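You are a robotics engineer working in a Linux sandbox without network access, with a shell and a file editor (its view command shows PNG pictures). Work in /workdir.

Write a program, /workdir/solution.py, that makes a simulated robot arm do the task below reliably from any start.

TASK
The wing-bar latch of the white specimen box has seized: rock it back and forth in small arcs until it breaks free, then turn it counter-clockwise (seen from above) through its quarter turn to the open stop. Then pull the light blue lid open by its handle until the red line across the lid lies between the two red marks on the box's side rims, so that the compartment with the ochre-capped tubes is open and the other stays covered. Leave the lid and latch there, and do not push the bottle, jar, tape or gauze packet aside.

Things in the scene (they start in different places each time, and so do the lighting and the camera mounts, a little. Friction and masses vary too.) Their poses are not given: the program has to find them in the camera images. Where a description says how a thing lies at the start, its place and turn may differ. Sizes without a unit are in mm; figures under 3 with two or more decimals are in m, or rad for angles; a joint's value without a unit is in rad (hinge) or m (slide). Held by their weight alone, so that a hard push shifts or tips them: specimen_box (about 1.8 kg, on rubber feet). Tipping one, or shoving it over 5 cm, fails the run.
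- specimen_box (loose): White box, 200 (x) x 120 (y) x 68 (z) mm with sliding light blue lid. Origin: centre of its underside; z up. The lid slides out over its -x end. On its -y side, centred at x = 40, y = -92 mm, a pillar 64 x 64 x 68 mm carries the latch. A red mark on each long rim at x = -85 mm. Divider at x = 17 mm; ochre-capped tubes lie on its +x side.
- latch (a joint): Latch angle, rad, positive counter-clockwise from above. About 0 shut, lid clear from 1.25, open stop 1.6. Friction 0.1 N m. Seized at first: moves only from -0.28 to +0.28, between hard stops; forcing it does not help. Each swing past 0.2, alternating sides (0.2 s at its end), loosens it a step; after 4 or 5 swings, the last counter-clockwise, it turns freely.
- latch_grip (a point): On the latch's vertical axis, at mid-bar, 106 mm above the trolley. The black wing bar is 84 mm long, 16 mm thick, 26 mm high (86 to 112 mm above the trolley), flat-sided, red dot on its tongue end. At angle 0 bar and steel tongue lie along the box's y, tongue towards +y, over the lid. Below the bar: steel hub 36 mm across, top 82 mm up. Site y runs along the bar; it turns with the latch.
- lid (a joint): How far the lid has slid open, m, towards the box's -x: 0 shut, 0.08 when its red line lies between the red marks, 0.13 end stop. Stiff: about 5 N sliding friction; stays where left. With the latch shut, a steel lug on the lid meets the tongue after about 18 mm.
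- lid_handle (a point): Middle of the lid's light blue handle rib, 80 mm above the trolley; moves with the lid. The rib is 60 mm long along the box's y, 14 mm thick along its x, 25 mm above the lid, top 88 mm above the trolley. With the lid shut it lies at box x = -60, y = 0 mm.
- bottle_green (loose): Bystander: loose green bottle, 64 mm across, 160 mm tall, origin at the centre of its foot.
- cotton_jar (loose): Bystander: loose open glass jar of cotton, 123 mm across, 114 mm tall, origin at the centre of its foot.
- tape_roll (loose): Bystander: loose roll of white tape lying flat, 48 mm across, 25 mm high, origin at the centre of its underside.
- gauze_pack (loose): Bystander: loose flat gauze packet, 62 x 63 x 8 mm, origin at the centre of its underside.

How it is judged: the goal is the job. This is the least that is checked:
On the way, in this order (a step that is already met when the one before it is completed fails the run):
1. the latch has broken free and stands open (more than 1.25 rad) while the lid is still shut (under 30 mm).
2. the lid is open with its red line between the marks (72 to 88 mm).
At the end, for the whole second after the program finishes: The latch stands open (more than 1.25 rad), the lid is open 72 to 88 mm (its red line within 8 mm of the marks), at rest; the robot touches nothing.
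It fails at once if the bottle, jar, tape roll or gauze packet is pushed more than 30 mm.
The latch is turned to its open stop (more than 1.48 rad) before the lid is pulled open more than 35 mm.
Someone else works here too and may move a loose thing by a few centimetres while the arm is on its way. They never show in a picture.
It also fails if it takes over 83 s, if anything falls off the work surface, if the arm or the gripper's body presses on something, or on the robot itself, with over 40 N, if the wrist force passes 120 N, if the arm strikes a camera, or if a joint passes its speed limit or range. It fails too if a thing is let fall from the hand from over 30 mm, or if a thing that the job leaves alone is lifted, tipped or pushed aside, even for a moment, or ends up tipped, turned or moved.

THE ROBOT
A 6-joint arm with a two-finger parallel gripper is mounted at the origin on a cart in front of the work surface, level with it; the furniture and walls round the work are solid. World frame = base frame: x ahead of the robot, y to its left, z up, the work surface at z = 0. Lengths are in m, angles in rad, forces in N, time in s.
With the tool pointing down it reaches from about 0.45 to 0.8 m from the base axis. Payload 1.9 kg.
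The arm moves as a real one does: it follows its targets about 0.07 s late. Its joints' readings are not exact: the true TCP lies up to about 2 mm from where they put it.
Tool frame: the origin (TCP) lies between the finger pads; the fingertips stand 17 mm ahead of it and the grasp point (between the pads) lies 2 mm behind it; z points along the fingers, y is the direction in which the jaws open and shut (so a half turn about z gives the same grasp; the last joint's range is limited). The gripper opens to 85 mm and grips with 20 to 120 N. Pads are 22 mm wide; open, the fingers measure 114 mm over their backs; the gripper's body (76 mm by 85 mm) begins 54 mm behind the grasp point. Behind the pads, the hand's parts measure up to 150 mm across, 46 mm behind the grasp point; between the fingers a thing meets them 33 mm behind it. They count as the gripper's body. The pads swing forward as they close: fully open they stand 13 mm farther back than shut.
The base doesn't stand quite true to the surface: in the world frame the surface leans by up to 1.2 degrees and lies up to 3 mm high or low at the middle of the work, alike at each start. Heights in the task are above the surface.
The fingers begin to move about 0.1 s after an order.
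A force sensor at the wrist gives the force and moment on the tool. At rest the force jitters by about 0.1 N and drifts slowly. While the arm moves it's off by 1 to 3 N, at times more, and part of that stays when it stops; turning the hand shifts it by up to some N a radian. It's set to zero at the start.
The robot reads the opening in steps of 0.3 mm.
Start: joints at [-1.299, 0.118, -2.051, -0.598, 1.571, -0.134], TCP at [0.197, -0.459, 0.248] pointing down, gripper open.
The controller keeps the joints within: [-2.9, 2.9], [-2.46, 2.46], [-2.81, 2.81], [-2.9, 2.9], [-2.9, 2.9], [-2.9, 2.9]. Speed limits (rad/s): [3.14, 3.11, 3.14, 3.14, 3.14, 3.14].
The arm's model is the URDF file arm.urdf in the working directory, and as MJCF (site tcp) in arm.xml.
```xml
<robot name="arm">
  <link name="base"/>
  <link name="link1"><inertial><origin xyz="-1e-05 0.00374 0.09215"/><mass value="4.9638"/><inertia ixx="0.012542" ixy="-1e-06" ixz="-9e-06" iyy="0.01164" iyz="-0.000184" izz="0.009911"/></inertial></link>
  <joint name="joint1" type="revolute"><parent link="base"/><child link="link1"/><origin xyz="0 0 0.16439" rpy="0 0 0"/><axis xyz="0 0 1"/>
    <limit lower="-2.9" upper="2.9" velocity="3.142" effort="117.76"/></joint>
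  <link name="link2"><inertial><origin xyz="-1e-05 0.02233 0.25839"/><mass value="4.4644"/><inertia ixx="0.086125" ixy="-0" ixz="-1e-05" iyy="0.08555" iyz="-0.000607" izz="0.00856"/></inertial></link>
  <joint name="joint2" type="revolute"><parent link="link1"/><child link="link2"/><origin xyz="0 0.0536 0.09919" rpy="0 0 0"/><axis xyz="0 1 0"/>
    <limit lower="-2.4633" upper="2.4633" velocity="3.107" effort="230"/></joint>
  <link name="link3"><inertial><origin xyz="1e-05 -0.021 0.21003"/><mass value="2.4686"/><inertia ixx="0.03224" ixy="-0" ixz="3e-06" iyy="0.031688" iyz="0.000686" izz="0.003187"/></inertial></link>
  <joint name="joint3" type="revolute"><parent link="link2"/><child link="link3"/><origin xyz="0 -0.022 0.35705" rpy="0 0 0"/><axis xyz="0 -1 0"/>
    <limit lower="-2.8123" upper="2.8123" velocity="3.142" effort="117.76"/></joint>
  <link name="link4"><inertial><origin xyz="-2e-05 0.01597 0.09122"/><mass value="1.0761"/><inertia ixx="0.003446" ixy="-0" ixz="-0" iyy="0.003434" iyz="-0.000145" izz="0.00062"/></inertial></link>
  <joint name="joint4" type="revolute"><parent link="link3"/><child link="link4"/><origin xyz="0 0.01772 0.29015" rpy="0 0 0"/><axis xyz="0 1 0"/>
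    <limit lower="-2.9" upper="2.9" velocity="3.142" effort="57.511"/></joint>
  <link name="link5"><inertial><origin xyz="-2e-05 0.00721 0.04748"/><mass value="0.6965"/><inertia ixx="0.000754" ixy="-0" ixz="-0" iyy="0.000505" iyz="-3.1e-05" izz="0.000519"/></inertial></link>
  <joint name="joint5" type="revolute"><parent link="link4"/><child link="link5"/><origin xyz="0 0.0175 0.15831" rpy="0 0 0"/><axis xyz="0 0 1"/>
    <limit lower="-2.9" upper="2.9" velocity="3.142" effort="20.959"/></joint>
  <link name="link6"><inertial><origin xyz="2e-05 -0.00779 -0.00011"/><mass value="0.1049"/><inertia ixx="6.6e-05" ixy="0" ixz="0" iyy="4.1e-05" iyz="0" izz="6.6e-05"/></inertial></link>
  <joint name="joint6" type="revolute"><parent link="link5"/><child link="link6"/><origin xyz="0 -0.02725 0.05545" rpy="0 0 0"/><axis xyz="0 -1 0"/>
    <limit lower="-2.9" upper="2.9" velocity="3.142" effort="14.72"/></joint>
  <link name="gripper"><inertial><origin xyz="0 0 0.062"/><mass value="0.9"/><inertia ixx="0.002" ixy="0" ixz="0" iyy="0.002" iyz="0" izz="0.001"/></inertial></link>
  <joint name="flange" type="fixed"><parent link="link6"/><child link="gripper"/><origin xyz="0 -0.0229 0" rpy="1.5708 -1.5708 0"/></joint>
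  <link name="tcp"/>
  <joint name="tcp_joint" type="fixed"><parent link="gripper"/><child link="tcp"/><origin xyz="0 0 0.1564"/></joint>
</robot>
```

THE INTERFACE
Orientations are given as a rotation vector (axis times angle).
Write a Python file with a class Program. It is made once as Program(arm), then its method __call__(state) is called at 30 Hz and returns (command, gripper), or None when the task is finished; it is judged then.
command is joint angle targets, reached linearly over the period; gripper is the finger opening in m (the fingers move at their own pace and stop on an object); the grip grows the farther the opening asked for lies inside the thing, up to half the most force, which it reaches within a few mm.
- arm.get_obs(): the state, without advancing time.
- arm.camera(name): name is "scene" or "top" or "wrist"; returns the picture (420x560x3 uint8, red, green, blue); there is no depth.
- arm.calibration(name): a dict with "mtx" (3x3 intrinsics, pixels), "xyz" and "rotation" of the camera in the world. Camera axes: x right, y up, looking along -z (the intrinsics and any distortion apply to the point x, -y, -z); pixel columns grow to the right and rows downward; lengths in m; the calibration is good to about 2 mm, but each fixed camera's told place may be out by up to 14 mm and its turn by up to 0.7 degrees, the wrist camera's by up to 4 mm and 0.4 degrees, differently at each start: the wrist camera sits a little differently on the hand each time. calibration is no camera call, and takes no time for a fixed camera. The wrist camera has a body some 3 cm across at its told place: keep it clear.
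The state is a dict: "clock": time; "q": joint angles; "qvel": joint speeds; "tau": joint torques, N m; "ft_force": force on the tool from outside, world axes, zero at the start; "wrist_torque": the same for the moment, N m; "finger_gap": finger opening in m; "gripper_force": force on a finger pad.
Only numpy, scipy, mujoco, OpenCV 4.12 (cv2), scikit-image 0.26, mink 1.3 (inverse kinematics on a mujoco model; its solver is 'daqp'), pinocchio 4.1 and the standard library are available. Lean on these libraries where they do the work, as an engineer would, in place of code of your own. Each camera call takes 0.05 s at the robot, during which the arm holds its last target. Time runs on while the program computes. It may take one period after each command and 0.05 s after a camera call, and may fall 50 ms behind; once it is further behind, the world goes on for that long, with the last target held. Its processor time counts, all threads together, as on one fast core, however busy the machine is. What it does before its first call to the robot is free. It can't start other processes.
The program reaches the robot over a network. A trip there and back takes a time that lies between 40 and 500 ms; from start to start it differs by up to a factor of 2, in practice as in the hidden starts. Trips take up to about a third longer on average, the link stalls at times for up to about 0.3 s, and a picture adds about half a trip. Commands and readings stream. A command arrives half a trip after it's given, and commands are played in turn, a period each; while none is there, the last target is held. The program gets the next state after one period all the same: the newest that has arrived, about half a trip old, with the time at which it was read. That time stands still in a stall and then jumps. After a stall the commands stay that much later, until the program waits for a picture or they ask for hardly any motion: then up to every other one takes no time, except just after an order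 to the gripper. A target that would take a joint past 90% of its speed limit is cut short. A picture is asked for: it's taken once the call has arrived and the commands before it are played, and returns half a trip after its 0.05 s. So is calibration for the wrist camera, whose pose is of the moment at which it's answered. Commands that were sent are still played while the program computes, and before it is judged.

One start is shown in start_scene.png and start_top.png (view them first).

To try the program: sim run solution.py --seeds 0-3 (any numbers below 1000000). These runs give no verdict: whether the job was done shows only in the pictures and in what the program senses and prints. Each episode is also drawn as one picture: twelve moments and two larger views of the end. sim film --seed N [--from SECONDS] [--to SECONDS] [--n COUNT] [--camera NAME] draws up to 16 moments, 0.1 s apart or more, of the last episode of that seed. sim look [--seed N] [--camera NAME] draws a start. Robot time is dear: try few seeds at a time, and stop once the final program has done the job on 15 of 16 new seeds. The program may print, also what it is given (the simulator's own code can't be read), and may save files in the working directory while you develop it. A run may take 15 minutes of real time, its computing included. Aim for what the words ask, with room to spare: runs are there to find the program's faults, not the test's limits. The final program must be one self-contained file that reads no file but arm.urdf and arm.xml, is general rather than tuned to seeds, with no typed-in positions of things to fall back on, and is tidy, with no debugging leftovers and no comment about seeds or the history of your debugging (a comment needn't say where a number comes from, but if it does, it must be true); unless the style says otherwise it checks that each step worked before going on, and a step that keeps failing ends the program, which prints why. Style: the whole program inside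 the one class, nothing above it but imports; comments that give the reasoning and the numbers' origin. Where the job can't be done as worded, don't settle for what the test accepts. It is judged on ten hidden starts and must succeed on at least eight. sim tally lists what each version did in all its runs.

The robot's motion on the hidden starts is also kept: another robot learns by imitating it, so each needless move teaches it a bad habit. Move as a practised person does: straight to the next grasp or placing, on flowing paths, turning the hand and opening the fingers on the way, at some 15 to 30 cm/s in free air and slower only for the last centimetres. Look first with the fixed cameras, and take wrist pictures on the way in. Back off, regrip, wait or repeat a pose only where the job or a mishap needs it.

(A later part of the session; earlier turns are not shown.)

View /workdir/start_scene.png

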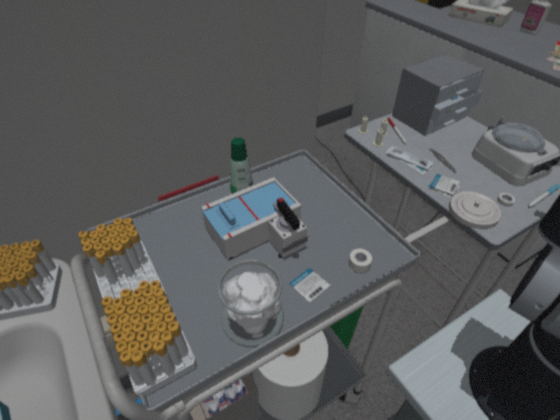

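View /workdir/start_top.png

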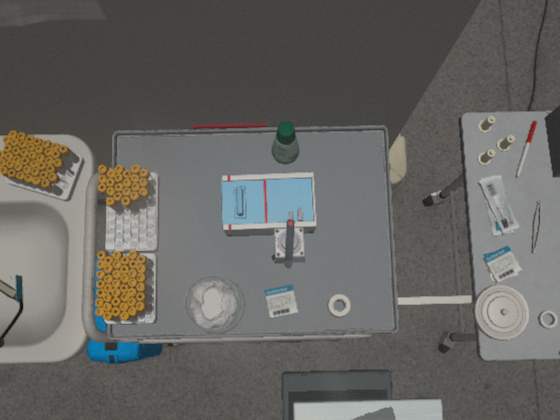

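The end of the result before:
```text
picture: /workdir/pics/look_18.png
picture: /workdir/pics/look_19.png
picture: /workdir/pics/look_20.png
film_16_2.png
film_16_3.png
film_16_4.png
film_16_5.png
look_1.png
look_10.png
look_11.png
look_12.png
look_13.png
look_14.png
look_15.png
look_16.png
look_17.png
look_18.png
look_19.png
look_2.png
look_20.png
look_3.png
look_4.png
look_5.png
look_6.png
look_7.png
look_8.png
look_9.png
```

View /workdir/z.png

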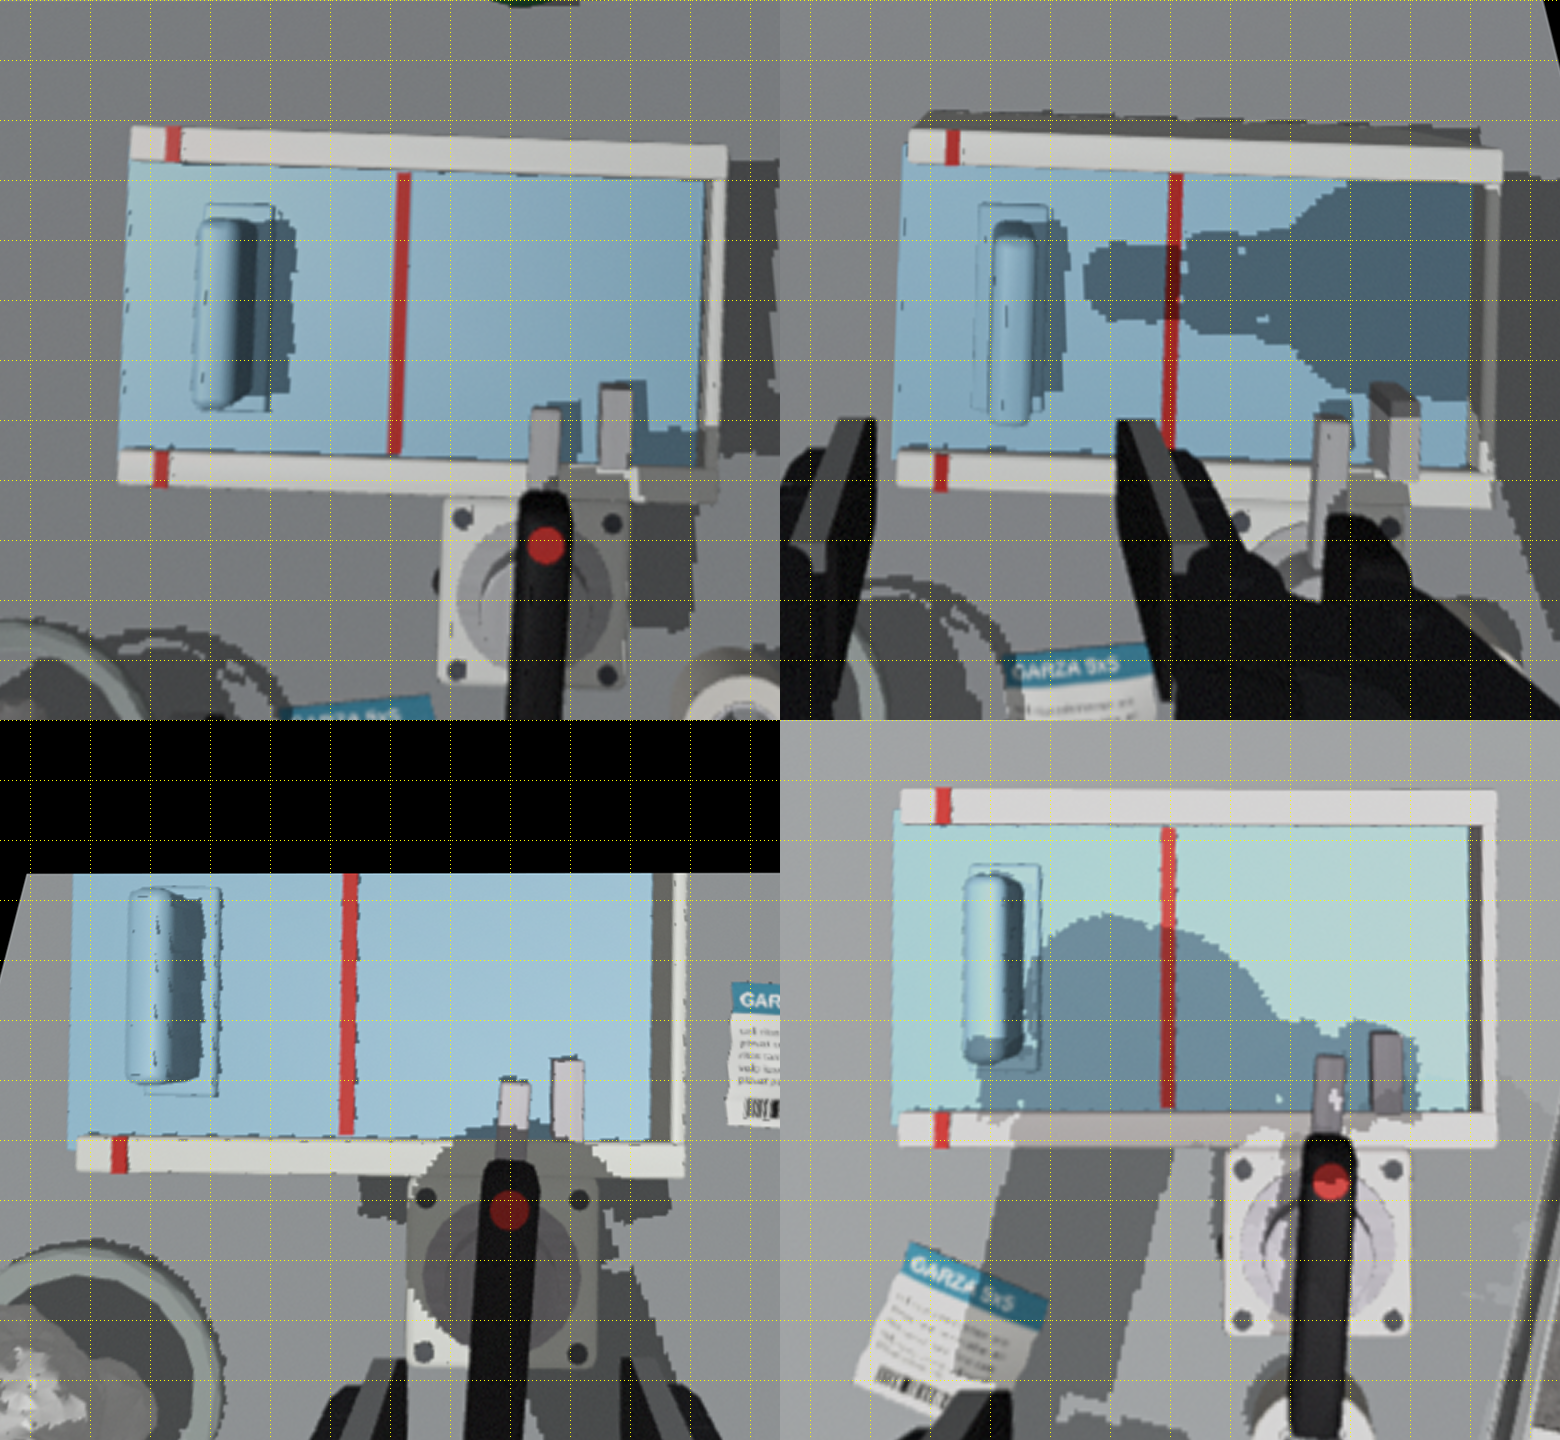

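```bash
cd /workdir; cat > vis.py <<'E'
import cv2
import numpy as np
from scipy.ndimage import map_coordinates
from scipy.optimize import least_squares
from scipy.spatial.transform import Rotation


class Vis:
    # ---- the box, in its own frame (m). From the task's description: ----
    AXIS = np.array([0.040, -0.092, 0.0])       # the latch's axis
    RIM_Z, LID_Z, BAR_Z = 0.068, 0.063, 0.112   # tops of the rims, the lid and the wing bar
    MARK_X, LID_GOAL = -0.085, 0.080
    LINE_X = MARK_X + LID_GOAL                  # the red line with the lid shut
    # Measured in wrist pictures:
    RIM_IN, STRIPE = 0.048, 0.0025              # a rim's inner edge; half the width of line and marks
    SCREW_AT, SCREW_R, SCREW_Z = 0.025, 0.0035, 0.069   # four dark screws round the axis
    DOT_AT, DOT_R = 0.034, 0.005                # the red dot on the bar
    TIPZ = 0.0

    # A box estimate is [x, y, z, yaw, lean about x, lean about y, lid opening, latch angle].
    BOX, LID, BAR = range(3)                    # the body a model point is fixed to
    RED, LIGHT = range(2)                       # the channel an edge shows in

    def channels(self, image):
        """Redness (red > 0, white 0, lid < 0) and log brightness: shadows change neither's steps much."""
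        r, g, b = cv2.split(cv2.GaussianBlur(image.astype(np.float32), (0, 0), 0.7))
        total = r + g + b + 30
        return np.array([(2 * r - g - b) / total, np.log(total)])

    def project(self, view, points):
        local = (points - view["xyz"]) @ view["rot"]
        return view["mtx"][:2, 2] + view["mtx"][0, 0] * local[..., :2] * [1, -1] / -local[..., 2:]

    def on_plane(self, view, pixels, height):
        xy = (pixels - view["mtx"][:2, 2]) / view["mtx"][0, 0] * [1, -1]
        rays = np.c_[xy, -np.ones(len(xy))] @ view["rot"].T
        return view["xyz"] + rays * (height - view["xyz"][2]) / rays[:, 2:]

    def sample(self, channel, pixels):
        return map_coordinates(channel, [pixels[..., 1], pixels[..., 0]], order=1, cval=np.nan)

    def turn(self, box):
        return (Rotation.from_rotvec([box[4], box[5], 0]) * Rotation.from_rotvec([0, 0, box[3]])).as_matrix()

    def place(self, box, points, body):
        """Model points in the world."""
        points = np.array(points, float)
        points[body == self.LID, 0] -= box[6]
        bar = body == self.BAR
        points[bar] = Rotation.from_rotvec([0, 0, box[7]]).apply(points[bar] - self.AXIS) + self.AXIS
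        return points @ self.turn(box).T + box[:3]

    def box_edges(self):
        """Rows of: point, direction in which the channel rises there, channel, body."""
        rows = []

        def line(start, end, rise, channel, body, count):
            rows.extend([*p, *rise, channel, body] for p in np.linspace(start, end, count))

        def disc(centre, radius, sign, channel, body, count):
            for a in np.linspace(0, 2 * np.pi, count, endpoint=False):
                out = np.array([np.cos(a), np.sin(a), 0])
                rows.append([*(centre + radius * out), *(sign * out), channel, body])

        z = self.RIM_Z
        for s in (-1, 1):
            line((-0.075, s * self.RIM_IN, z), (0.080, s * self.RIM_IN, z), (0, s, 0), self.RED, self.BOX, 30)
            x = self.LINE_X + s * self.STRIPE
            line((x, -0.042, self.LID_Z), (x, 0.042, self.LID_Z), (-s, 0, 0), self.RED, self.LID, 20)
            for t in (-1, 1):
                x = self.MARK_X + t * self.STRIPE
                line((x, s * 0.051, z), (x, s * 0.057, z), (-t, 0, 0), self.RED, self.BOX, 6)
                screw = self.AXIS + [s * self.SCREW_AT, t * self.SCREW_AT, self.SCREW_Z]
                disc(screw, self.SCREW_R, 1, self.LIGHT, self.BOX, 10)
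        disc(self.AXIS + [0, self.DOT_AT, self.BAR_Z], self.DOT_R, -1, self.RED, self.BAR, 16)
        return np.array(rows)

    def find_edges(self, view, points, ahead, channel, reach):
        """Look across each predicted edge for the steepest rise; returns pixels, normals, and which were found."""
        pixels = self.project(view, points)
        normals = self.project(view, ahead[0]) - pixels
        along = self.project(view, ahead[1]) - pixels
        across = along[:, ::-1] * [1, -1] / np.linalg.norm(along, axis=1, keepdims=True)
        normals = across * np.sign(np.sum(across * normals, axis=1, keepdims=True))
        steps = np.arange(-reach - 1, reach + 1.01, 0.5)
        track = pixels[:, None] + steps[:, None] * normals[:, None]
        profile = np.where(channel[:, None] == self.RED, *[self.sample(c, track) for c in view["channels"]])
        rise = np.nan_to_num(profile[:, 2:] - profile[:, :-2])
        best = np.argmax(rise[:, 1:-1], axis=1) + 1
        low, peak, high = (rise[np.arange(len(rise)), best + k] for k in (-1, 0, 1))
        found = (peak > np.where(channel == self.RED, 0.025, 0.08)) & (peak >= low) & (peak >= high)
        shift = steps[best + 1] + 0.25 * (high - low) / np.maximum(2 * peak - low - high, 1e-6)
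        return pixels + shift[:, None] * normals, normals, found

    def refine(self, view, box, spread, reaches=(6, 3, 2)):
        e = self.box_edges()
        points, rise, channel, body = e[:, :3], e[:, 3:6] * 1e-4, e[:, 6], e[:, 7]
        along = np.cross(rise, [0, 0, 1])
        prior = box.copy()
        for reach in reaches:
            pixels, normals, found = self.find_edges(view, self.place(box, points, body),
                [self.place(box, points + rise, body), self.place(box, points + along, body)], channel, reach)

            def miss(b):
                return np.sum((self.project(view, self.place(b, points, body)) - pixels) * normals, axis=1)

            box = least_squares(lambda b: np.r_[miss(b)[found], (b - prior) / spread], box,
                                loss="cauchy", f_scale=reach / 4, x_scale=spread, max_nfev=12, ftol=1e-4).x
        good = found & (np.abs(miss(box)) < 1)
        self.dbg = pixels, normals, found, good, e, miss(box)
        return box, good

    def search(self, view):
        red = view["channels"][self.RED]
        count, labels, stats, _ = cv2.connectedComponentsWithStats((red > 0.25).astype(np.uint8))
        best, best_score = None, 0
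        lid = np.array([(x, y) for x in (-0.08, -0.04, -0.012, 0.012, 0.04, 0.08) for y in (-0.042, 0, 0.042)])
        for k in range(1, count):
            if stats[k, cv2.CC_STAT_AREA] < 30: continue
            pts = self.on_plane(view, np.argwhere(labels == k)[:, ::-1], self.LID_Z)
            centre = pts.mean(0)
            axes = np.linalg.svd((pts - centre)[:, :2], full_matrices=False)[2]
            length, width = np.ptp(pts[:, :2] @ axes.T, axis=0)
            if not (0.04 < length < 0.11 and width < 0.012): continue
            for sign in (1, -1):
                ey = np.r_[sign * axes[0], 0]; ex = np.cross(ey, [0, 0, 1])
                # hypotheses: slide across, lid opening
                dy, op = [g.ravel() for g in np.meshgrid(np.arange(-0.03, 0.031, 0.002), np.arange(-0.002, 0.131, 0.002))]
                origin = centre * [1, 1, 0] + dy[:, None] * ey + (op - self.LINE_X)[:, None] * ex
                def redness(local, origin=origin):
                    w = origin[:, None] + np.array(local) @ np.array([ex, ey, [0, 0, 1]])
                    return np.nan_to_num(self.sample(red, self.project(view, w)))
                marks = redness([(self.MARK_X, y, self.RIM_Z) for y in (-0.058, -0.054, -0.05, 0.05, 0.054, 0.058)]).clip(0, 0.6).mean(1)
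                rim = redness([(x, y, self.RIM_Z) for x in (-0.06, -0.03, 0) for y in (-0.051, 0.051)]).clip(-0.1, 0).mean(1)
                inner = redness([(x, y, self.RIM_Z) for x in (-0.06, -0.03, 0) for y in (-0.044, 0.044)]).clip(-0.1, 0).mean(1)
                score = marks + 2 * (rim - inner)
                i = np.argmax(score)
                angles = np.arange(-0.3, 1.7, 0.04)
                dot = redness(self.AXIS + np.c_[-self.DOT_AT * np.sin(angles), self.DOT_AT * np.cos(angles), np.full(len(angles), self.BAR_Z)], origin[i:i + 1])[0]
                dot = np.convolve(dot.clip(0, 0.6), np.ones(5) / 5, "same")
                if score[i] + dot.max() > best_score:
                    best_score = score[i] + dot.max()
                    best = np.r_[origin[i], np.arctan2(ex[1], ex[0]), 0, 0, op[i], angles[np.argmax(dot)]]
        return best, best_score

    def pads(self, view, gap):
        """Camera offset in the tool frame from the pads' outlines. view is in the tool frame."""
        tip = 0.017 - self.swing(gap) + self.TIPZ
        rows = []
        for s in (-1, 1):
            y = s * gap / 2
            for a, b, rise, along in (((0.011, y + s * 0.001, tip), (0.011, y + s * 0.006, tip), (0, 0, 1), (0, 1, 0)),
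                                      ((0.008, y, tip), (-0.008, y, tip), (0, -s, 0), (1, 0, 0)),
                                      ((-0.011, y, tip - 0.003), (-0.011, y, tip - 0.025), (0, -s, 0), (0, 0, 1))):
                rows.extend([*p, *rise, *along] for p in np.linspace(a, b, 10))
        e = np.array(rows); points = e[:, :3]
        shift = np.zeros(3)
        for reach in (16, 5, 2):
            p = points - shift
            pixels, normals, found = self.find_edges(view, p, [p + 1e-4 * e[:, 3:6], p + 1e-4 * e[:, 6:9]], np.full(len(e), self.LIGHT), reach)
            def miss(d):
                return np.sum((self.project(view, points - d) - pixels) * normals, axis=1)
            shift = least_squares(lambda d: np.r_[miss(d)[found], d / 0.004], shift, loss="cauchy", f_scale=reach / 4, x_scale=1e-3).x
        good = found & (np.abs(miss(shift)) < 1)
        self.dbg = pixels, normals, found, good, e, miss(shift)
        return shift, good

    def swing(self, gap):
        return np.interp(gap, [0, .045, .085], [0, .003, .013])
E
cat > t1.py <<'E'
import pickle,glob,cv2,numpy as np,mujoco,time
from vis import *
np.set_printoptions(precision=2,suppress=True,linewidth=170)
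V=Vis();R=Rotation
D=[pickle.load(open(f,'rb')) for f in sorted(glob.glob('d/w*.pkl'))]
P=[pickle.load(open(f,'rb')) for f in sorted(glob.glob('d/p*.pkl'))]
mk=lambda im,c:dict(channels=V.channels(im),mtx=c['mtx'],xyz=c['xyz'],rot=R.from_rotvec(c['rotation']).as_matrix())
m=mujoco.MjModel.from_xml_path('arm.xml');d=mujoco.MjData(m)
d.qpos[:]=P[0]['st']['q'];mujoco.mj_kinematics(m,d);Rt=d.site_xmat[0].reshape(3,3);c=P[0]['wrist'][1]
TX=Rt.T@(c['xyz']-d.site_xpos[0]);TR=Rt.T@R.from_rotvec(c['rotation']).as_matrix()
def draw(im,o=None):
    im=cv2.resize(im[:,:,::-1],None,fx=2,fy=2) if o is None else o
    for p,f,g in zip(V.dbg[0],V.dbg[2],V.dbg[3]):
        if f: cv2.circle(im,tuple(int(v) for v in p*2+1),1,(0,255,0) if g else (255,0,255),-1)
    return im
if __name__=='__main__':
  for p in P:
    t=time.time();v=mk(*p['top']);b,s=V.search(v);b2,g=V.refine(v,b,np.array([.1,.1,.001,.1,.002,.002,.01,.1]),(2,1.5))
    sh,gg=V.pads(dict(mk(*p['wrist']),xyz=TX,rot=TR),.085)
    print('%.2f'%s,b2*1e3,g.mean().round(2),'%.3f'%(time.time()-t),sh*1e3,gg.mean().round(2),V.dbg[5].reshape(6,10).mean(1))
  ims=[]
  for e in D:
    print()
    for k,x in enumerate(e[:6]):
        v=mk(x['im'],x['cal']);o=None
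        if k:
            sh,gg=V.pads(dict(v,xyz=TX,rot=TR),x['st']['finger_gap']);print('   pads',sh*1e3,gg.mean().round(2),V.dbg[5].reshape(6,10).mean(1));o=draw(x['im'])
        if k==1:continue
        t=time.time();b,s=V.search(v)
        if b is None:print('none');continue
        b2,g=V.refine(v,b,np.array([.1,.1,.01,.1,.03,.03,.01,.1]))
        print(k,'%.2f'%s,b*1e3,b2*1e3,g.mean().round(2),'%.3f'%(time.time()-t))
        if k in(3,5):ims.append(draw(x['im'],o))
  cv2.imwrite('z.png',np.vstack([np.hstack(ims[i:i+2]) for i in (0,6)]))
E
python3 t1.py; python3 -c "
import cv2,numpy as np
I=[cv2.imread('pics/look_%d.png'%i) for i in range(1,21)];print(I[0].shape)
I=[cv2.resize(i,(560,420))[90:350,70:430] for i in I]
cv2.imwrite('z2.png',np.vstack([np.hstack(I[i:i+5]) for i in range(0,20,5)]))"
```

View /workdir/z.png

View /workdir/z2.png

```text
1.32 [  612.92   219.78   -19.36 -1447.62     0.04     0.07     2.76   -85.  ] 0.92 0.079 [2.32 2.6  2.7 ] 0.55 [ 0.87 -0.07  1.72 -0.32  0.06  2.9 ]
1.22 [  520.66   192.35    -0.06 -1714.41    -0.01     0.07     7.26   -74.13] 0.97 0.055 [ 0.16 -0.19  3.82] 0.5 [ 1.56 -0.17  1.43  0.05  0.05  2.85]
1.16 [  574.97   174.14    -0.06 -1657.       0.03     0.08     3.25   -73.96] 0.96 0.056 [ 3.49 -0.74  2.  ] 0.62 [ 0.46 -0.07  2.27  0.07 -0.16  1.82]
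1.23 [  604.37   225.4     -0.16 -2093.93     0.06     0.13     7.09    62.89] 0.97 0.055 [ 3.19 -1.25  3.32] 0.6 [    0.48    -0.18     1.59    -0.22     0.16 40076.45]
1.28 [  539.93    85.81   -18.64 -1367.89    -0.01     0.06     5.32   -83.17] 0.98 0.042 [-1.89 -1.04  0.63] 0.65 [-0.22 -0.01  1.89  0.42 -0.02  2.65]
1.18 [  507.06   201.       0.02 -1797.54    -0.02    -0.04     4.86   118.58] 0.97 0.038 [ 0.41 -1.25  5.1 ] 0.52 [   1.56   -0.2     1.31    0.01    0.08 6722.95]
1.32 [  578.16   146.44   -23.33 -1507.54     0.       0.09     2.64     7.22] 0.96 0.041 [ 0.36 -0.2  -1.13] 0.65 [ 0.61 -0.07  1.56 -0.55  0.1   3.06]
1.25 [  577.58   182.46    -0.1  -1962.2      0.02     0.08     6.81   -84.26] 0.97 0.040 [0.91 1.   3.12] 0.58 [ 0.91 -0.11  2.01 -0.49  0.11  3.72]
1.28 [  592.68   198.64    -0.12 -1684.31     0.01     0.14     3.36   -52.79] 0.96 0.038 [1.74 1.23 3.18] 0.58 [-0.04 -0.01  2.59  2.77 -0.04  2.27]
1.25 [  623.55   125.66    -0.15 -1166.07    -0.04     0.12     7.33    55.78] 0.97 0.036 [ 0.73 -1.8   2.87] 0.67 [ 0.53 -0.1   2.02 -0.08 -0.06  2.31]
1.20 [  519.23   183.37    -0.25 -2169.79     0.08     0.12     7.56   -72.02] 0.98 0.037 [ 3.9  -1.28  0.95] 0.58 [  0.01  -0.07   2.25 903.33  -0.04   2.08]
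1.16 [  549.36   155.83   -15.12 -2004.02     0.07     0.04     0.48   -27.12] 0.98 0.043 [3.47 2.44 0.26] 0.55 [   0.42   -0.07    2.   2515.96    0.09 2858.11]

0 1.17 [  575.4    175.43     0.   -1659.51     0.       0.       2.    -140.  ] [  574.78   174.69    -1.08 -1656.14     8.4      5.35     3.24   -64.48] 0.96 0.028
   pads [ 3.89 -0.68  1.29] 0.67 [ 0.37 -0.09  2.11  0.12 -0.13  2.09]
   pads [ 4.15 -0.8   1.01] 0.53 [1622.37    0.05    2.72    0.3    -0.09    1.95]
2 1.39 [  560.92   169.47     0.   -1666.42     0.       0.       4.    -100.  ] [  561.73   169.63     0.29 -1663.95    -6.68    -0.73     3.37   -45.04] 0.84 0.023
   pads [ 2.91 -0.75  2.25] 0.82 [ 0.02 -0.19  1.22  0.26 -0.27  0.86]
3 1.20 [  560.79   169.67     0.   -1665.26     0.       0.       4.     -60.  ] [  560.05   170.87    -1.12 -1661.53     8.59    23.32     3.46   -46.44] 0.78 0.027
   pads [ 1.14 -0.73  0.9 ] 0.77 [ 0.31 -0.33 -0.12 -0.08 -0.03 -0.29]
4 1.40 [  566.12   166.88     0.   -1661.18     0.       0.       4.    -100.  ] [  564.04   168.3     -0.94 -1660.9      3.37    20.36     2.75   -69.77] 0.74 0.025
   pads [ 2.87 -0.8   2.45] 0.88 [-0.05 -0.19  1.11  0.35 -0.35  0.73]
5 0.79 [  561.05   170.07     0.   -1659.93     0.       0.       4.     300.  ] [  557.62   169.5     -4.31 -1664.78   -12.95    28.75     2.77   594.95] 0.65 0.030

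0 1.33 [  574.26   145.64     0.   -1505.81     0.       0.       4.      20.  ] [  576.02   146.34   -19.45 -1507.99    -0.34    20.38     2.79    13.36] 0.96 0.043
   pads [ 0.63 -0.19 -1.83] 0.68 [ 0.52 -0.03  1.52 -0.42 -0.04  2.94]
   pads [ 0.34 -0.16 -1.9 ] 0.5 [ 1.18 -0.16  1.35 -0.07  0.04  2.71]
2 1.38 [  589.41   144.68     0.   -1499.87     0.       0.       2.     -20.  ] [  588.89   144.54    -3.16 -1500.22     5.06     1.3      2.81    14.01] 0.89 0.032
   pads [-0.03 -0.15 -1.61] 0.82 [ 0.35 -0.26  0.9  -0.08 -0.13  1.57]
3 1.00 [  588.82   144.23     0.   -1501.82     0.       0.       2.     -20.  ] [  590.13   143.8     -0.39 -1498.8      3.4     -8.13     2.81    26.44] 0.67 0.034
   pads [-1.03 -0.47  0.75] 0.65 [ 0.16 -0.22  0.92  4.49 -1.63  0.23]
4 1.11 [  586.16   143.44     0.   -1493.1      0.       0.       4.      60.  ] [  586.65   144.6     -4.68 -1497.34    -2.97    29.27     2.01   -17.24] 0.74 0.039
   pads [ 0.13 -0.11 -1.86] 0.83 [ 0.28 -0.28  0.74 -0.05 -0.11  1.45]
5 1.40 [  590.2    143.87     0.   -1495.29     0.       0.       4.      20.  ] [  590.26   143.06    -3.48 -1497.64   -13.62   -16.       3.04   -10.45] 0.78 0.033

0 1.22 [  520.41   191.63     0.   -1714.46     0.       0.       8.    -100.  ] [  520.36   192.33    -0.99 -1714.06    -0.88     6.61     7.25   -71.89] 0.97 0.043
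   pads [ 0.91 -0.2   3.1 ] 0.62 [ 0.55 -0.11  1.77 -0.52 -0.    9.55]
   pads [ 1.04 -0.18  2.89] 0.63 [ 0.4  -0.09  1.91 -0.74  0.01  2.81]
2 1.40 [  521.7    205.58     0.   -1724.56     0.       0.       6.    -180.  ] [  521.46   203.77     2.6  -1723.11    -4.5      2.46     7.05   -92.86] 0.84 0.036
   pads [ 0.35 -0.13  3.38] 0.7 [ 0.16 -0.26  0.61  2.22 -0.12  1.53]
3 1.00 [  519.78   207.75     0.   -1725.14     0.       0.       4.    -220.  ] [  522.53   203.11     4.69 -1722.76    -4.79    -5.7      6.76   -82.45] 0.58 0.040
   pads [-2.04 -0.36  3.71] 0.78 [3741.23    0.06   -0.02   -0.05   -0.14    0.18]
4 1.40 [  523.7    204.21     0.   -1719.46     0.       0.       6.    -180.  ] [  520.07   204.38     0.6  -1718.62     7.49    27.31     6.69   -99.19] 0.78 0.037
   pads [ 0.28 -0.12  3.57] 0.7 [ 0.21 -0.34  0.35  0.11 -0.1   1.88]
5 1.39 [  519.89   204.58     0.   -1721.54     0.       0.       6.    -220.  ] [  521.94   202.19     2.05 -1719.24   -22.45   -16.22     7.19  -112.59] 0.71 0.024

0 1.27 [  537.59    86.6      0.   -1365.07     0.       0.       6.    -100.  ] [  538.85    85.72   -16.15 -1368.55    -1.78     9.61     5.46   -73.96] 0.98 0.028
   pads [-1.88 -1.08 -0.07] 0.67 [ 0.49 -0.06  1.66  0.05 -0.13  2.13]
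   pads [-1.56 -1.23 -0.27] 0.65 [ 0.3   0.05  2.27 -0.45 -0.21  2.17]
2 1.40 [  545.49    86.53     0.   -1371.22     0.       0.       6.    -100.  ] [  544.92    87.22    -1.4  -1368.73    -0.99     0.85     5.34   -85.69] 0.87 0.021
   pads [-2.9  -1.03  1.29] 0.83 [ 0.11 -0.33  0.75  0.25 -0.12  1.33]
3 1.00 [  543.6     86.86     0.   -1373.3      0.       0.       4.    -140.  ] [  545.96    85.8      0.91 -1370.42     2.      -7.22     5.43   -57.13] 0.65 0.027
   pads [-4.54 -1.09 -0.42] 0.65 [ 2.77  0.07 -0.07  2.07 -0.2   0.06]
4 1.18 [  543.37    91.7      0.   -1366.3      0.       0.       4.     -60.  ] [  541.72    90.55    -2.33 -1366.38    -0.95    21.89     4.75   -87.94] 0.76 0.025
   pads [-2.76 -1.23  1.05] 0.8 [-0.03 -0.14  1.38  0.35 -0.32  0.77]
5 1.40 [  543.8     88.87     0.   -1362.01     0.       0.       6.    -100.  ] [  544.23    88.21    -1.32 -1363.94   -15.5    -14.04     5.33  -111.78] 0.76 0.022
(420, 560, 3)
```

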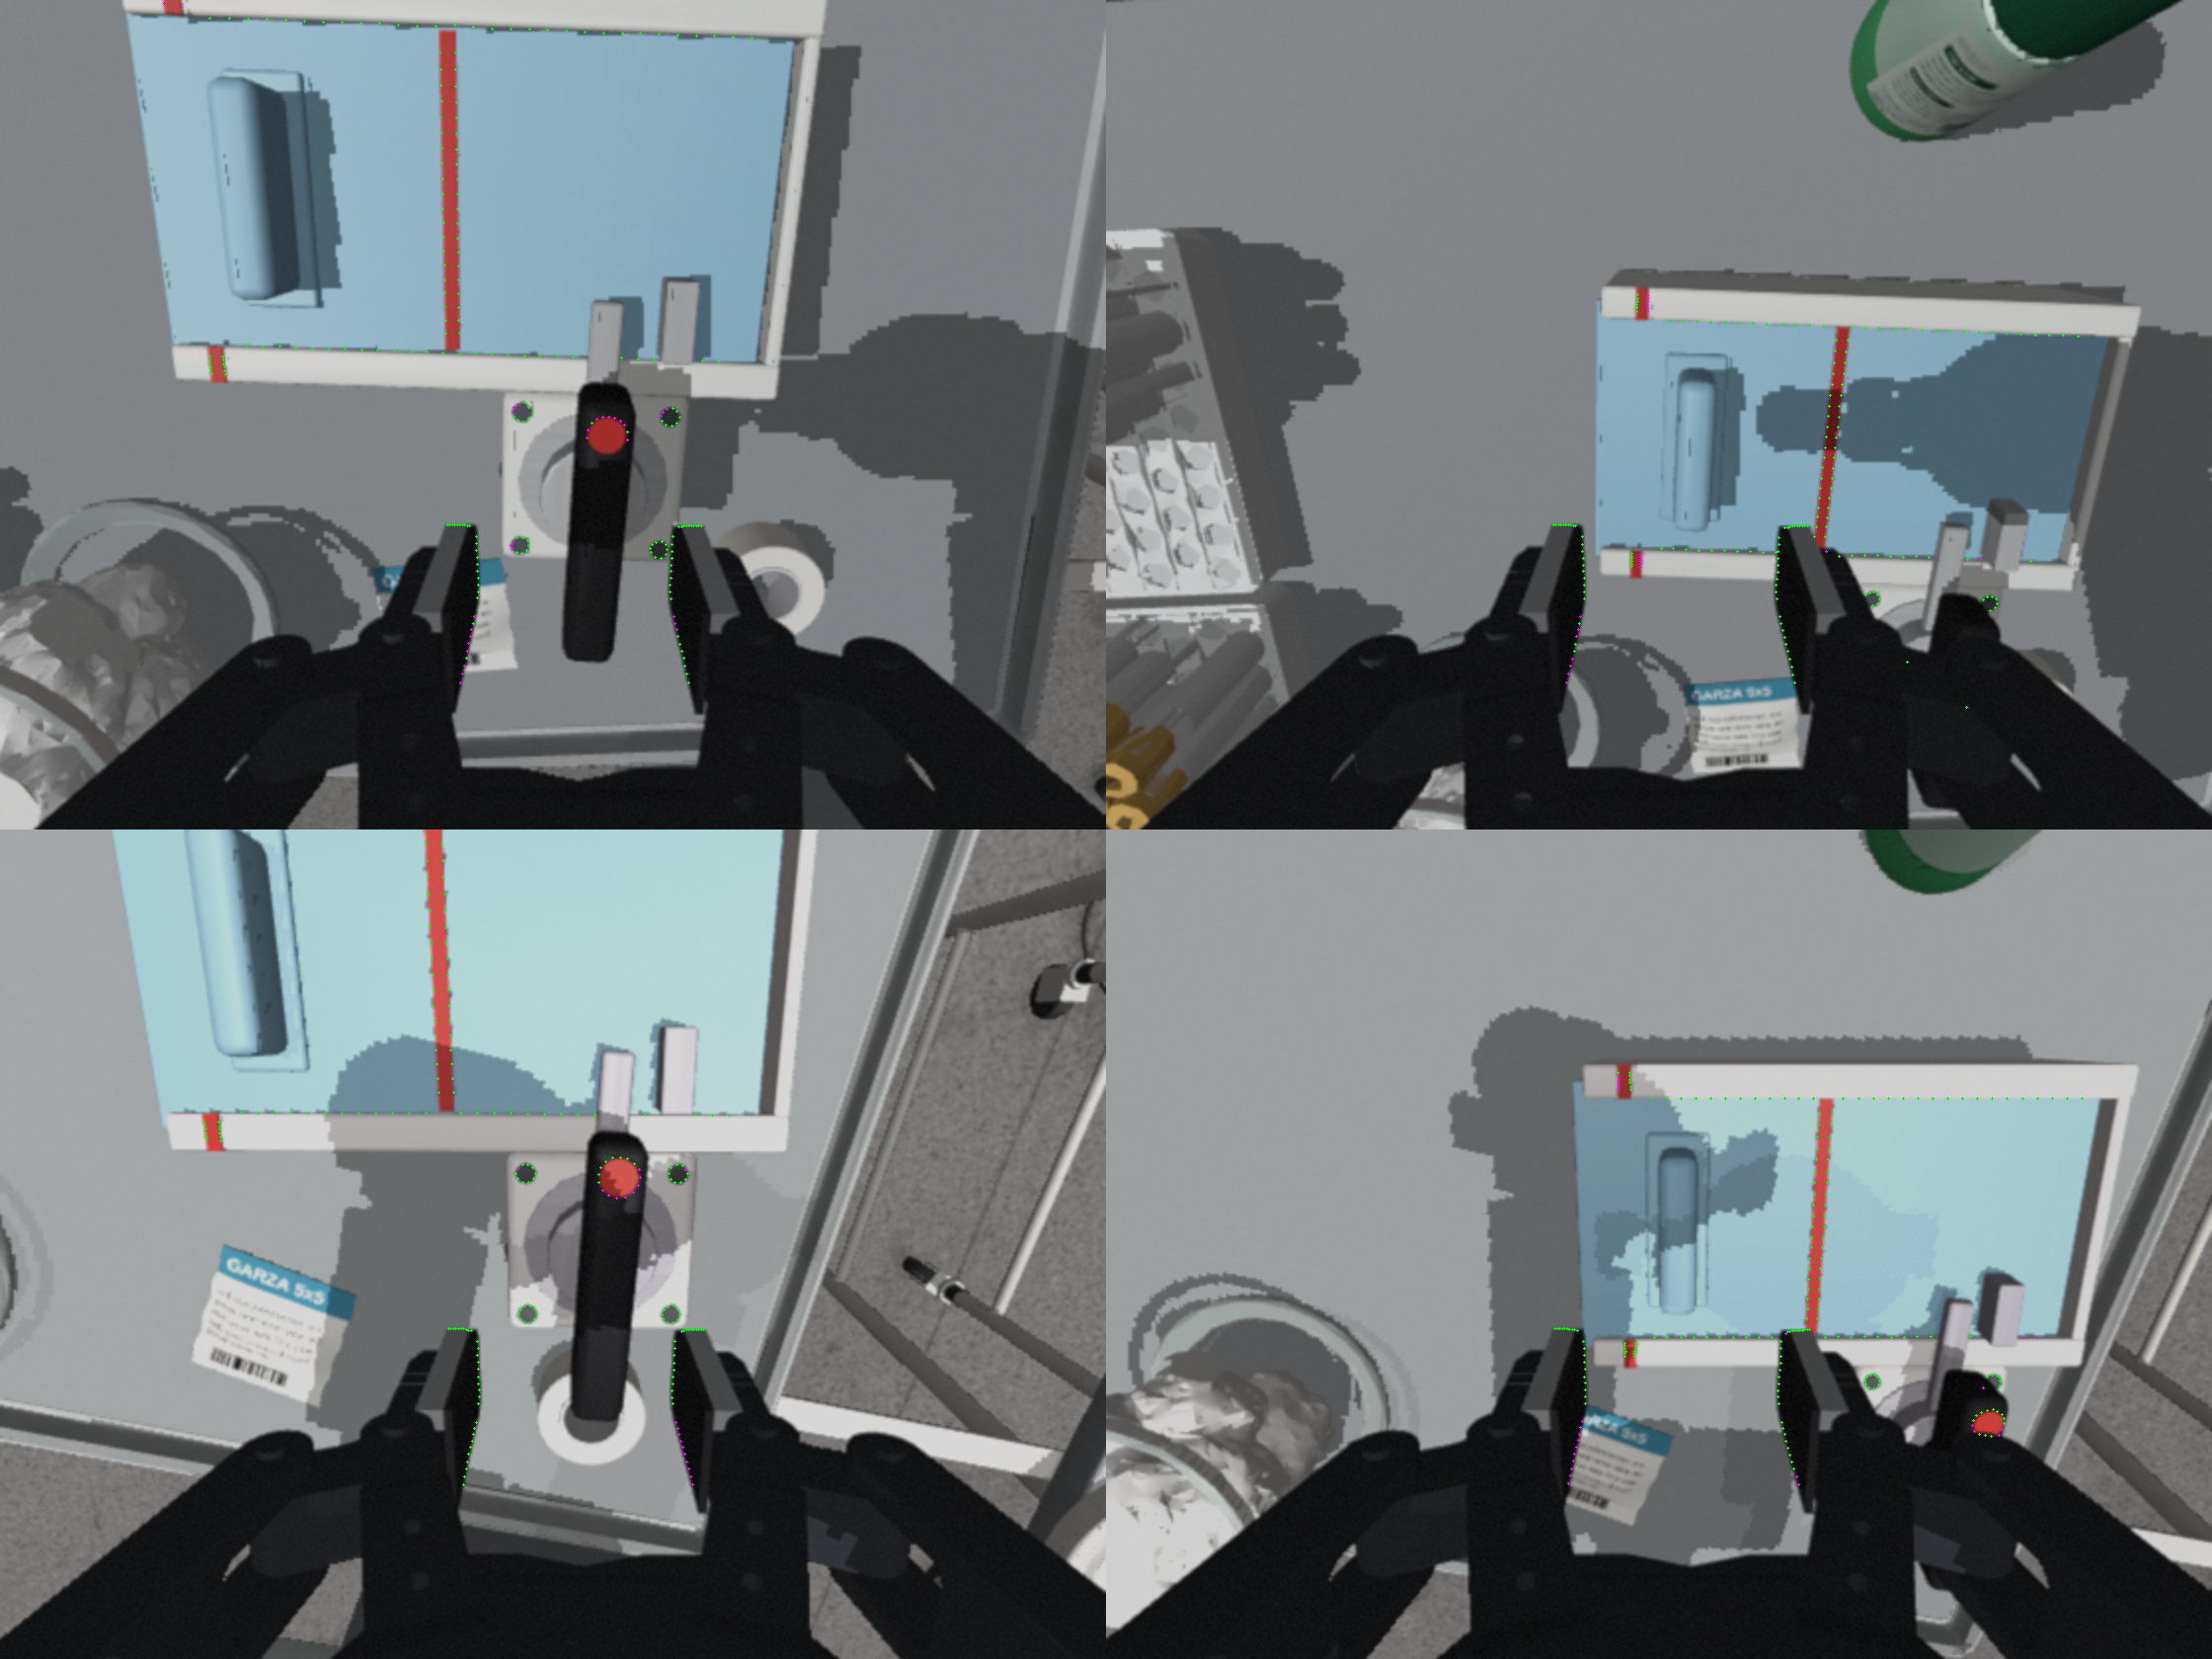

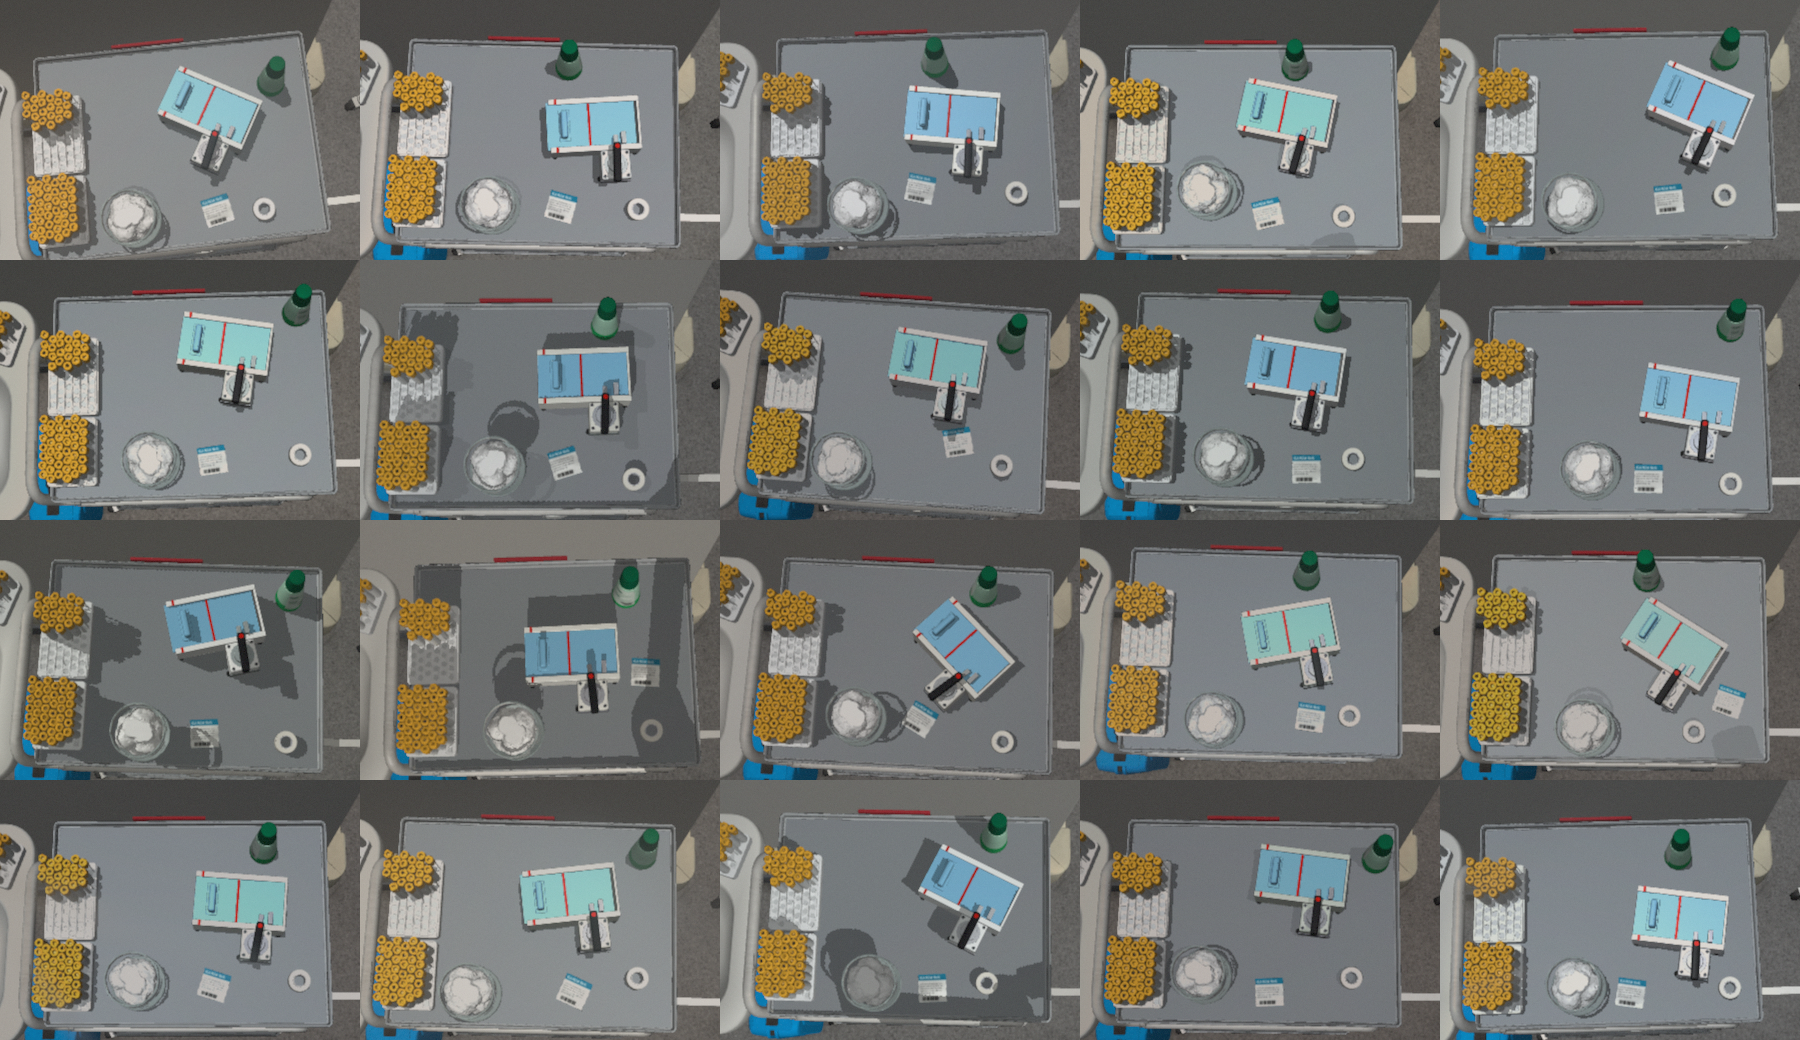

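```bash
cd /workdir; sed -i 's|np.log(total)\])|total / 765])|; s|0.025, 0.08)|0.025, 0.02)|' vis.py
cat > ba.py <<'E'
from t1 import *
import sys
np.set_printoptions(precision=2,suppress=True,linewidth=170)
obs=[];init=[]
for ei,e in enumerate(D):
    for k in (2,3,4,5,6):
        x=e[k];v=mk(x['im'],x['cal']);b,s=V.search(v)
        if k>2:b[7]=init[-1][7]
        b2,g=V.refine(v,b,np.array([.1,.1,.01,.1,.03,.03,.01,.1]))
        if k==2:init.append(b2)
        pix,n,f,g,E,ms=V.dbg;f=f&(abs(ms)<2.5)
        Rt=v['rot']@TR.T;pt=v['xyz']-Rt@TX
        o=dict(e=ei,pix=pix,n=n,f=f,Rt=Rt,pt=pt,K=v['mtx'],gap=x['st']['finger_gap'],pad=None)
        if o['gap']>.01:
            V.pads(dict(v,xyz=TX,rot=TR),o['gap']);pix,n,f,g,Ep,ms=V.dbg;o['pad']=(pix,n,f&(abs(ms)<4),Ep)
        obs.append(o)
names=dict(RIM_IN=.048,STRIPE=.0025,SCREW_AT=.025,SCREW_R=.0035,SCREW_Z=.069,DOT_AT=.034,DOT_R=.005,k1=0,k2=0,f=0,cx=0,cy=0,z=0,rx=0,ry=0,tip45=0,tip85=0,pw=0,g45=0,g85=0,lidz=0)
FIX=sys.argv[1:]
def unpack(p):
    g=dict(zip(names,np.array(list(names.values()))+p[:len(names)]*1e-3*np.array([n not in FIX for n in names])));return g,p[len(names):].reshape(-1,11)*1e-3
def pr(P,xyz,rot,K,g):
    l=(P-xyz)@rot;u=l[:,:2]*[1,-1]/-l[:,2:];r2=(u**2).sum(1,keepdims=True);u=u*(1+g['k1']*r2+g['k2']*r2**2)
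    return K[:2,2]+np.array([g['cx'],g['cy']])*1e3+K[0,0]*(1+g['f'])*u
def res(p):
    g,ep=unpack(p)
    for k in list(names)[:7]:setattr(V,k,g[k])
    V.LID_Z=.063+g['lidz']
    E=V.box_edges();r=[]
    for o in obs:
        q=ep[o['e']];b=init[o['e']].copy();b[[0,1,3,6,7]]+=q[:5];b[[2,4,5]]=g['z'],g['rx'],g['ry']
        tx=TX+q[5:8];tr=R.from_rotvec(q[8:]).as_matrix()@TR
        r.append(((pr(V.place(b,E[:,:3],E[:,7]),o['pt']+o['Rt']@tx,o['Rt']@tr,o['K'],g)-o['pix'])*o['n']).sum(1)[o['f']])
        if o['pad']:
            pix,n,f,Ep=o['pad'];Q=Ep[:,:3].copy();w='45' if o['gap']<.06 else '85'
            Q[:,2]+=g['tip'+w];Q[:,1]+=np.sign(Q[:,1])*g['g'+w];Q[:,0]*=1+g['pw']/.011
            r.append(((pr(Q,tx,tr,o['K'],g)-pix)*n).sum(1)[f])
    r.append((ep[:,5:]/[.003,.003,.003,.004,.004,.004]).ravel()*.3);r.append(p[:len(names)]*1e-3)
    return np.concatenate(r)
s=least_squares(res,np.zeros(len(names)+11*len(D)),loss='soft_l1',f_scale=.4,max_nfev=40,x_scale='jac')
g,ep=unpack(s.x);print({k:round(float(v)*1e3,2) for k,v in g.items()});print(ep*1e3);print(s.cost,np.median(abs(s.fun)))
E
python3 ba.py; python3 ba.py k1 k2 f cx cy;python3 ba.py k2 f cx cy lidz
```

```text
{'RIM_IN': 47.59, 'STRIPE': 2.24, 'SCREW_AT': 24.93, 'SCREW_R': 3.31, 'SCREW_Z': 68.51, 'DOT_AT': 32.54, 'DOT_R': 5.47, 'k1': 3.72, 'k2': 4.17, 'f': -0.07, 'cx': 1.63, 'cy': 0.74, 'z': -0.21, 'rx': -6.66, 'ry': 18.67, 'tip45': 0.27, 'tip85': -0.52, 'pw': -1.05, 'g45': -0.01, 'g85': -0.12, 'lidz': -0.03}
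[[  1.35   1.26   7.07  -0.33 -18.18   3.57  -0.95   0.23  -3.    -5.15  -6.13]
 [ -1.39  -1.33   0.71  -0.2  -13.57  -0.09  -0.76  -2.97  -9.12  -3.87   0.02]
 [ -1.34  -0.7    4.4   -0.1   -7.08  -0.02  -1.08   2.52  -8.92  -2.9   -3.3 ]
 [ -4.36   0.64  13.08  -0.23 -11.09  -2.27  -2.21  -1.31  -5.49  -3.83 -12.06]]
281.5910896176946 0.2169653350986731
{'RIM_IN': 47.56, 'STRIPE': 2.24, 'SCREW_AT': 24.92, 'SCREW_R': 3.31, 'SCREW_Z': 68.57, 'DOT_AT': 32.63, 'DOT_R': 5.47, 'k1': 0.0, 'k2': 0.0, 'f': 0.0, 'cx': 0.0, 'cy': 0.0, 'z': 0.13, 'rx': -3.29, 'ry': 17.0, 'tip45': 0.27, 'tip85': -0.48, 'pw': -1.07, 'g45': -0.04, 'g85': -0.14, 'lidz': -0.26}
[[  1.38   1.36   6.93  -0.33 -10.8    3.62  -1.14   0.45   0.25  -4.14  -5.14]
 [ -1.37  -1.22   0.53  -0.2   -6.5    0.04  -0.93  -2.76  -5.7   -3.11   1.11]
 [ -1.34  -0.56   4.19  -0.12  -0.04   0.12  -1.19   2.73  -5.32  -2.15  -2.01]
 [ -4.34   0.8   13.27  -0.3   -5.53  -2.14  -2.35  -1.12  -1.84  -3.08 -10.95]]
292.64864308973495 0.2232886249799989
{'RIM_IN': 47.55, 'STRIPE': 2.24, 'SCREW_AT': 24.93, 'SCREW_R': 3.31, 'SCREW_Z': 68.42, 'DOT_AT': 32.54, 'DOT_R': 5.47, 'k1': 5.51, 'k2': 0.0, 'f': 0.0, 'cx': 0.0, 'cy': 0.0, 'z': -0.27, 'rx': -4.2, 'ry': 19.67, 'tip45': 0.41, 'tip85': -0.33, 'pw': -1.06, 'g45': -0.02, 'g85': -0.13, 'lidz': 0.0}
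[[  1.22   1.3    6.95  -0.31 -11.96   3.66  -1.16   0.44   0.22  -3.86  -5.23]
 [ -1.54  -1.3    0.5   -0.18  -6.75   0.07  -0.97  -2.78  -5.89  -2.84   0.93]
 [ -1.5   -0.65   4.2   -0.1   -0.98   0.14  -1.24   2.71  -5.57  -1.82  -2.19]
 [ -4.48   0.67  13.06  -0.23  -4.5   -2.13  -2.41  -1.15  -2.14  -2.68 -11.17]]
289.6385615187503 0.22487000503839402
```

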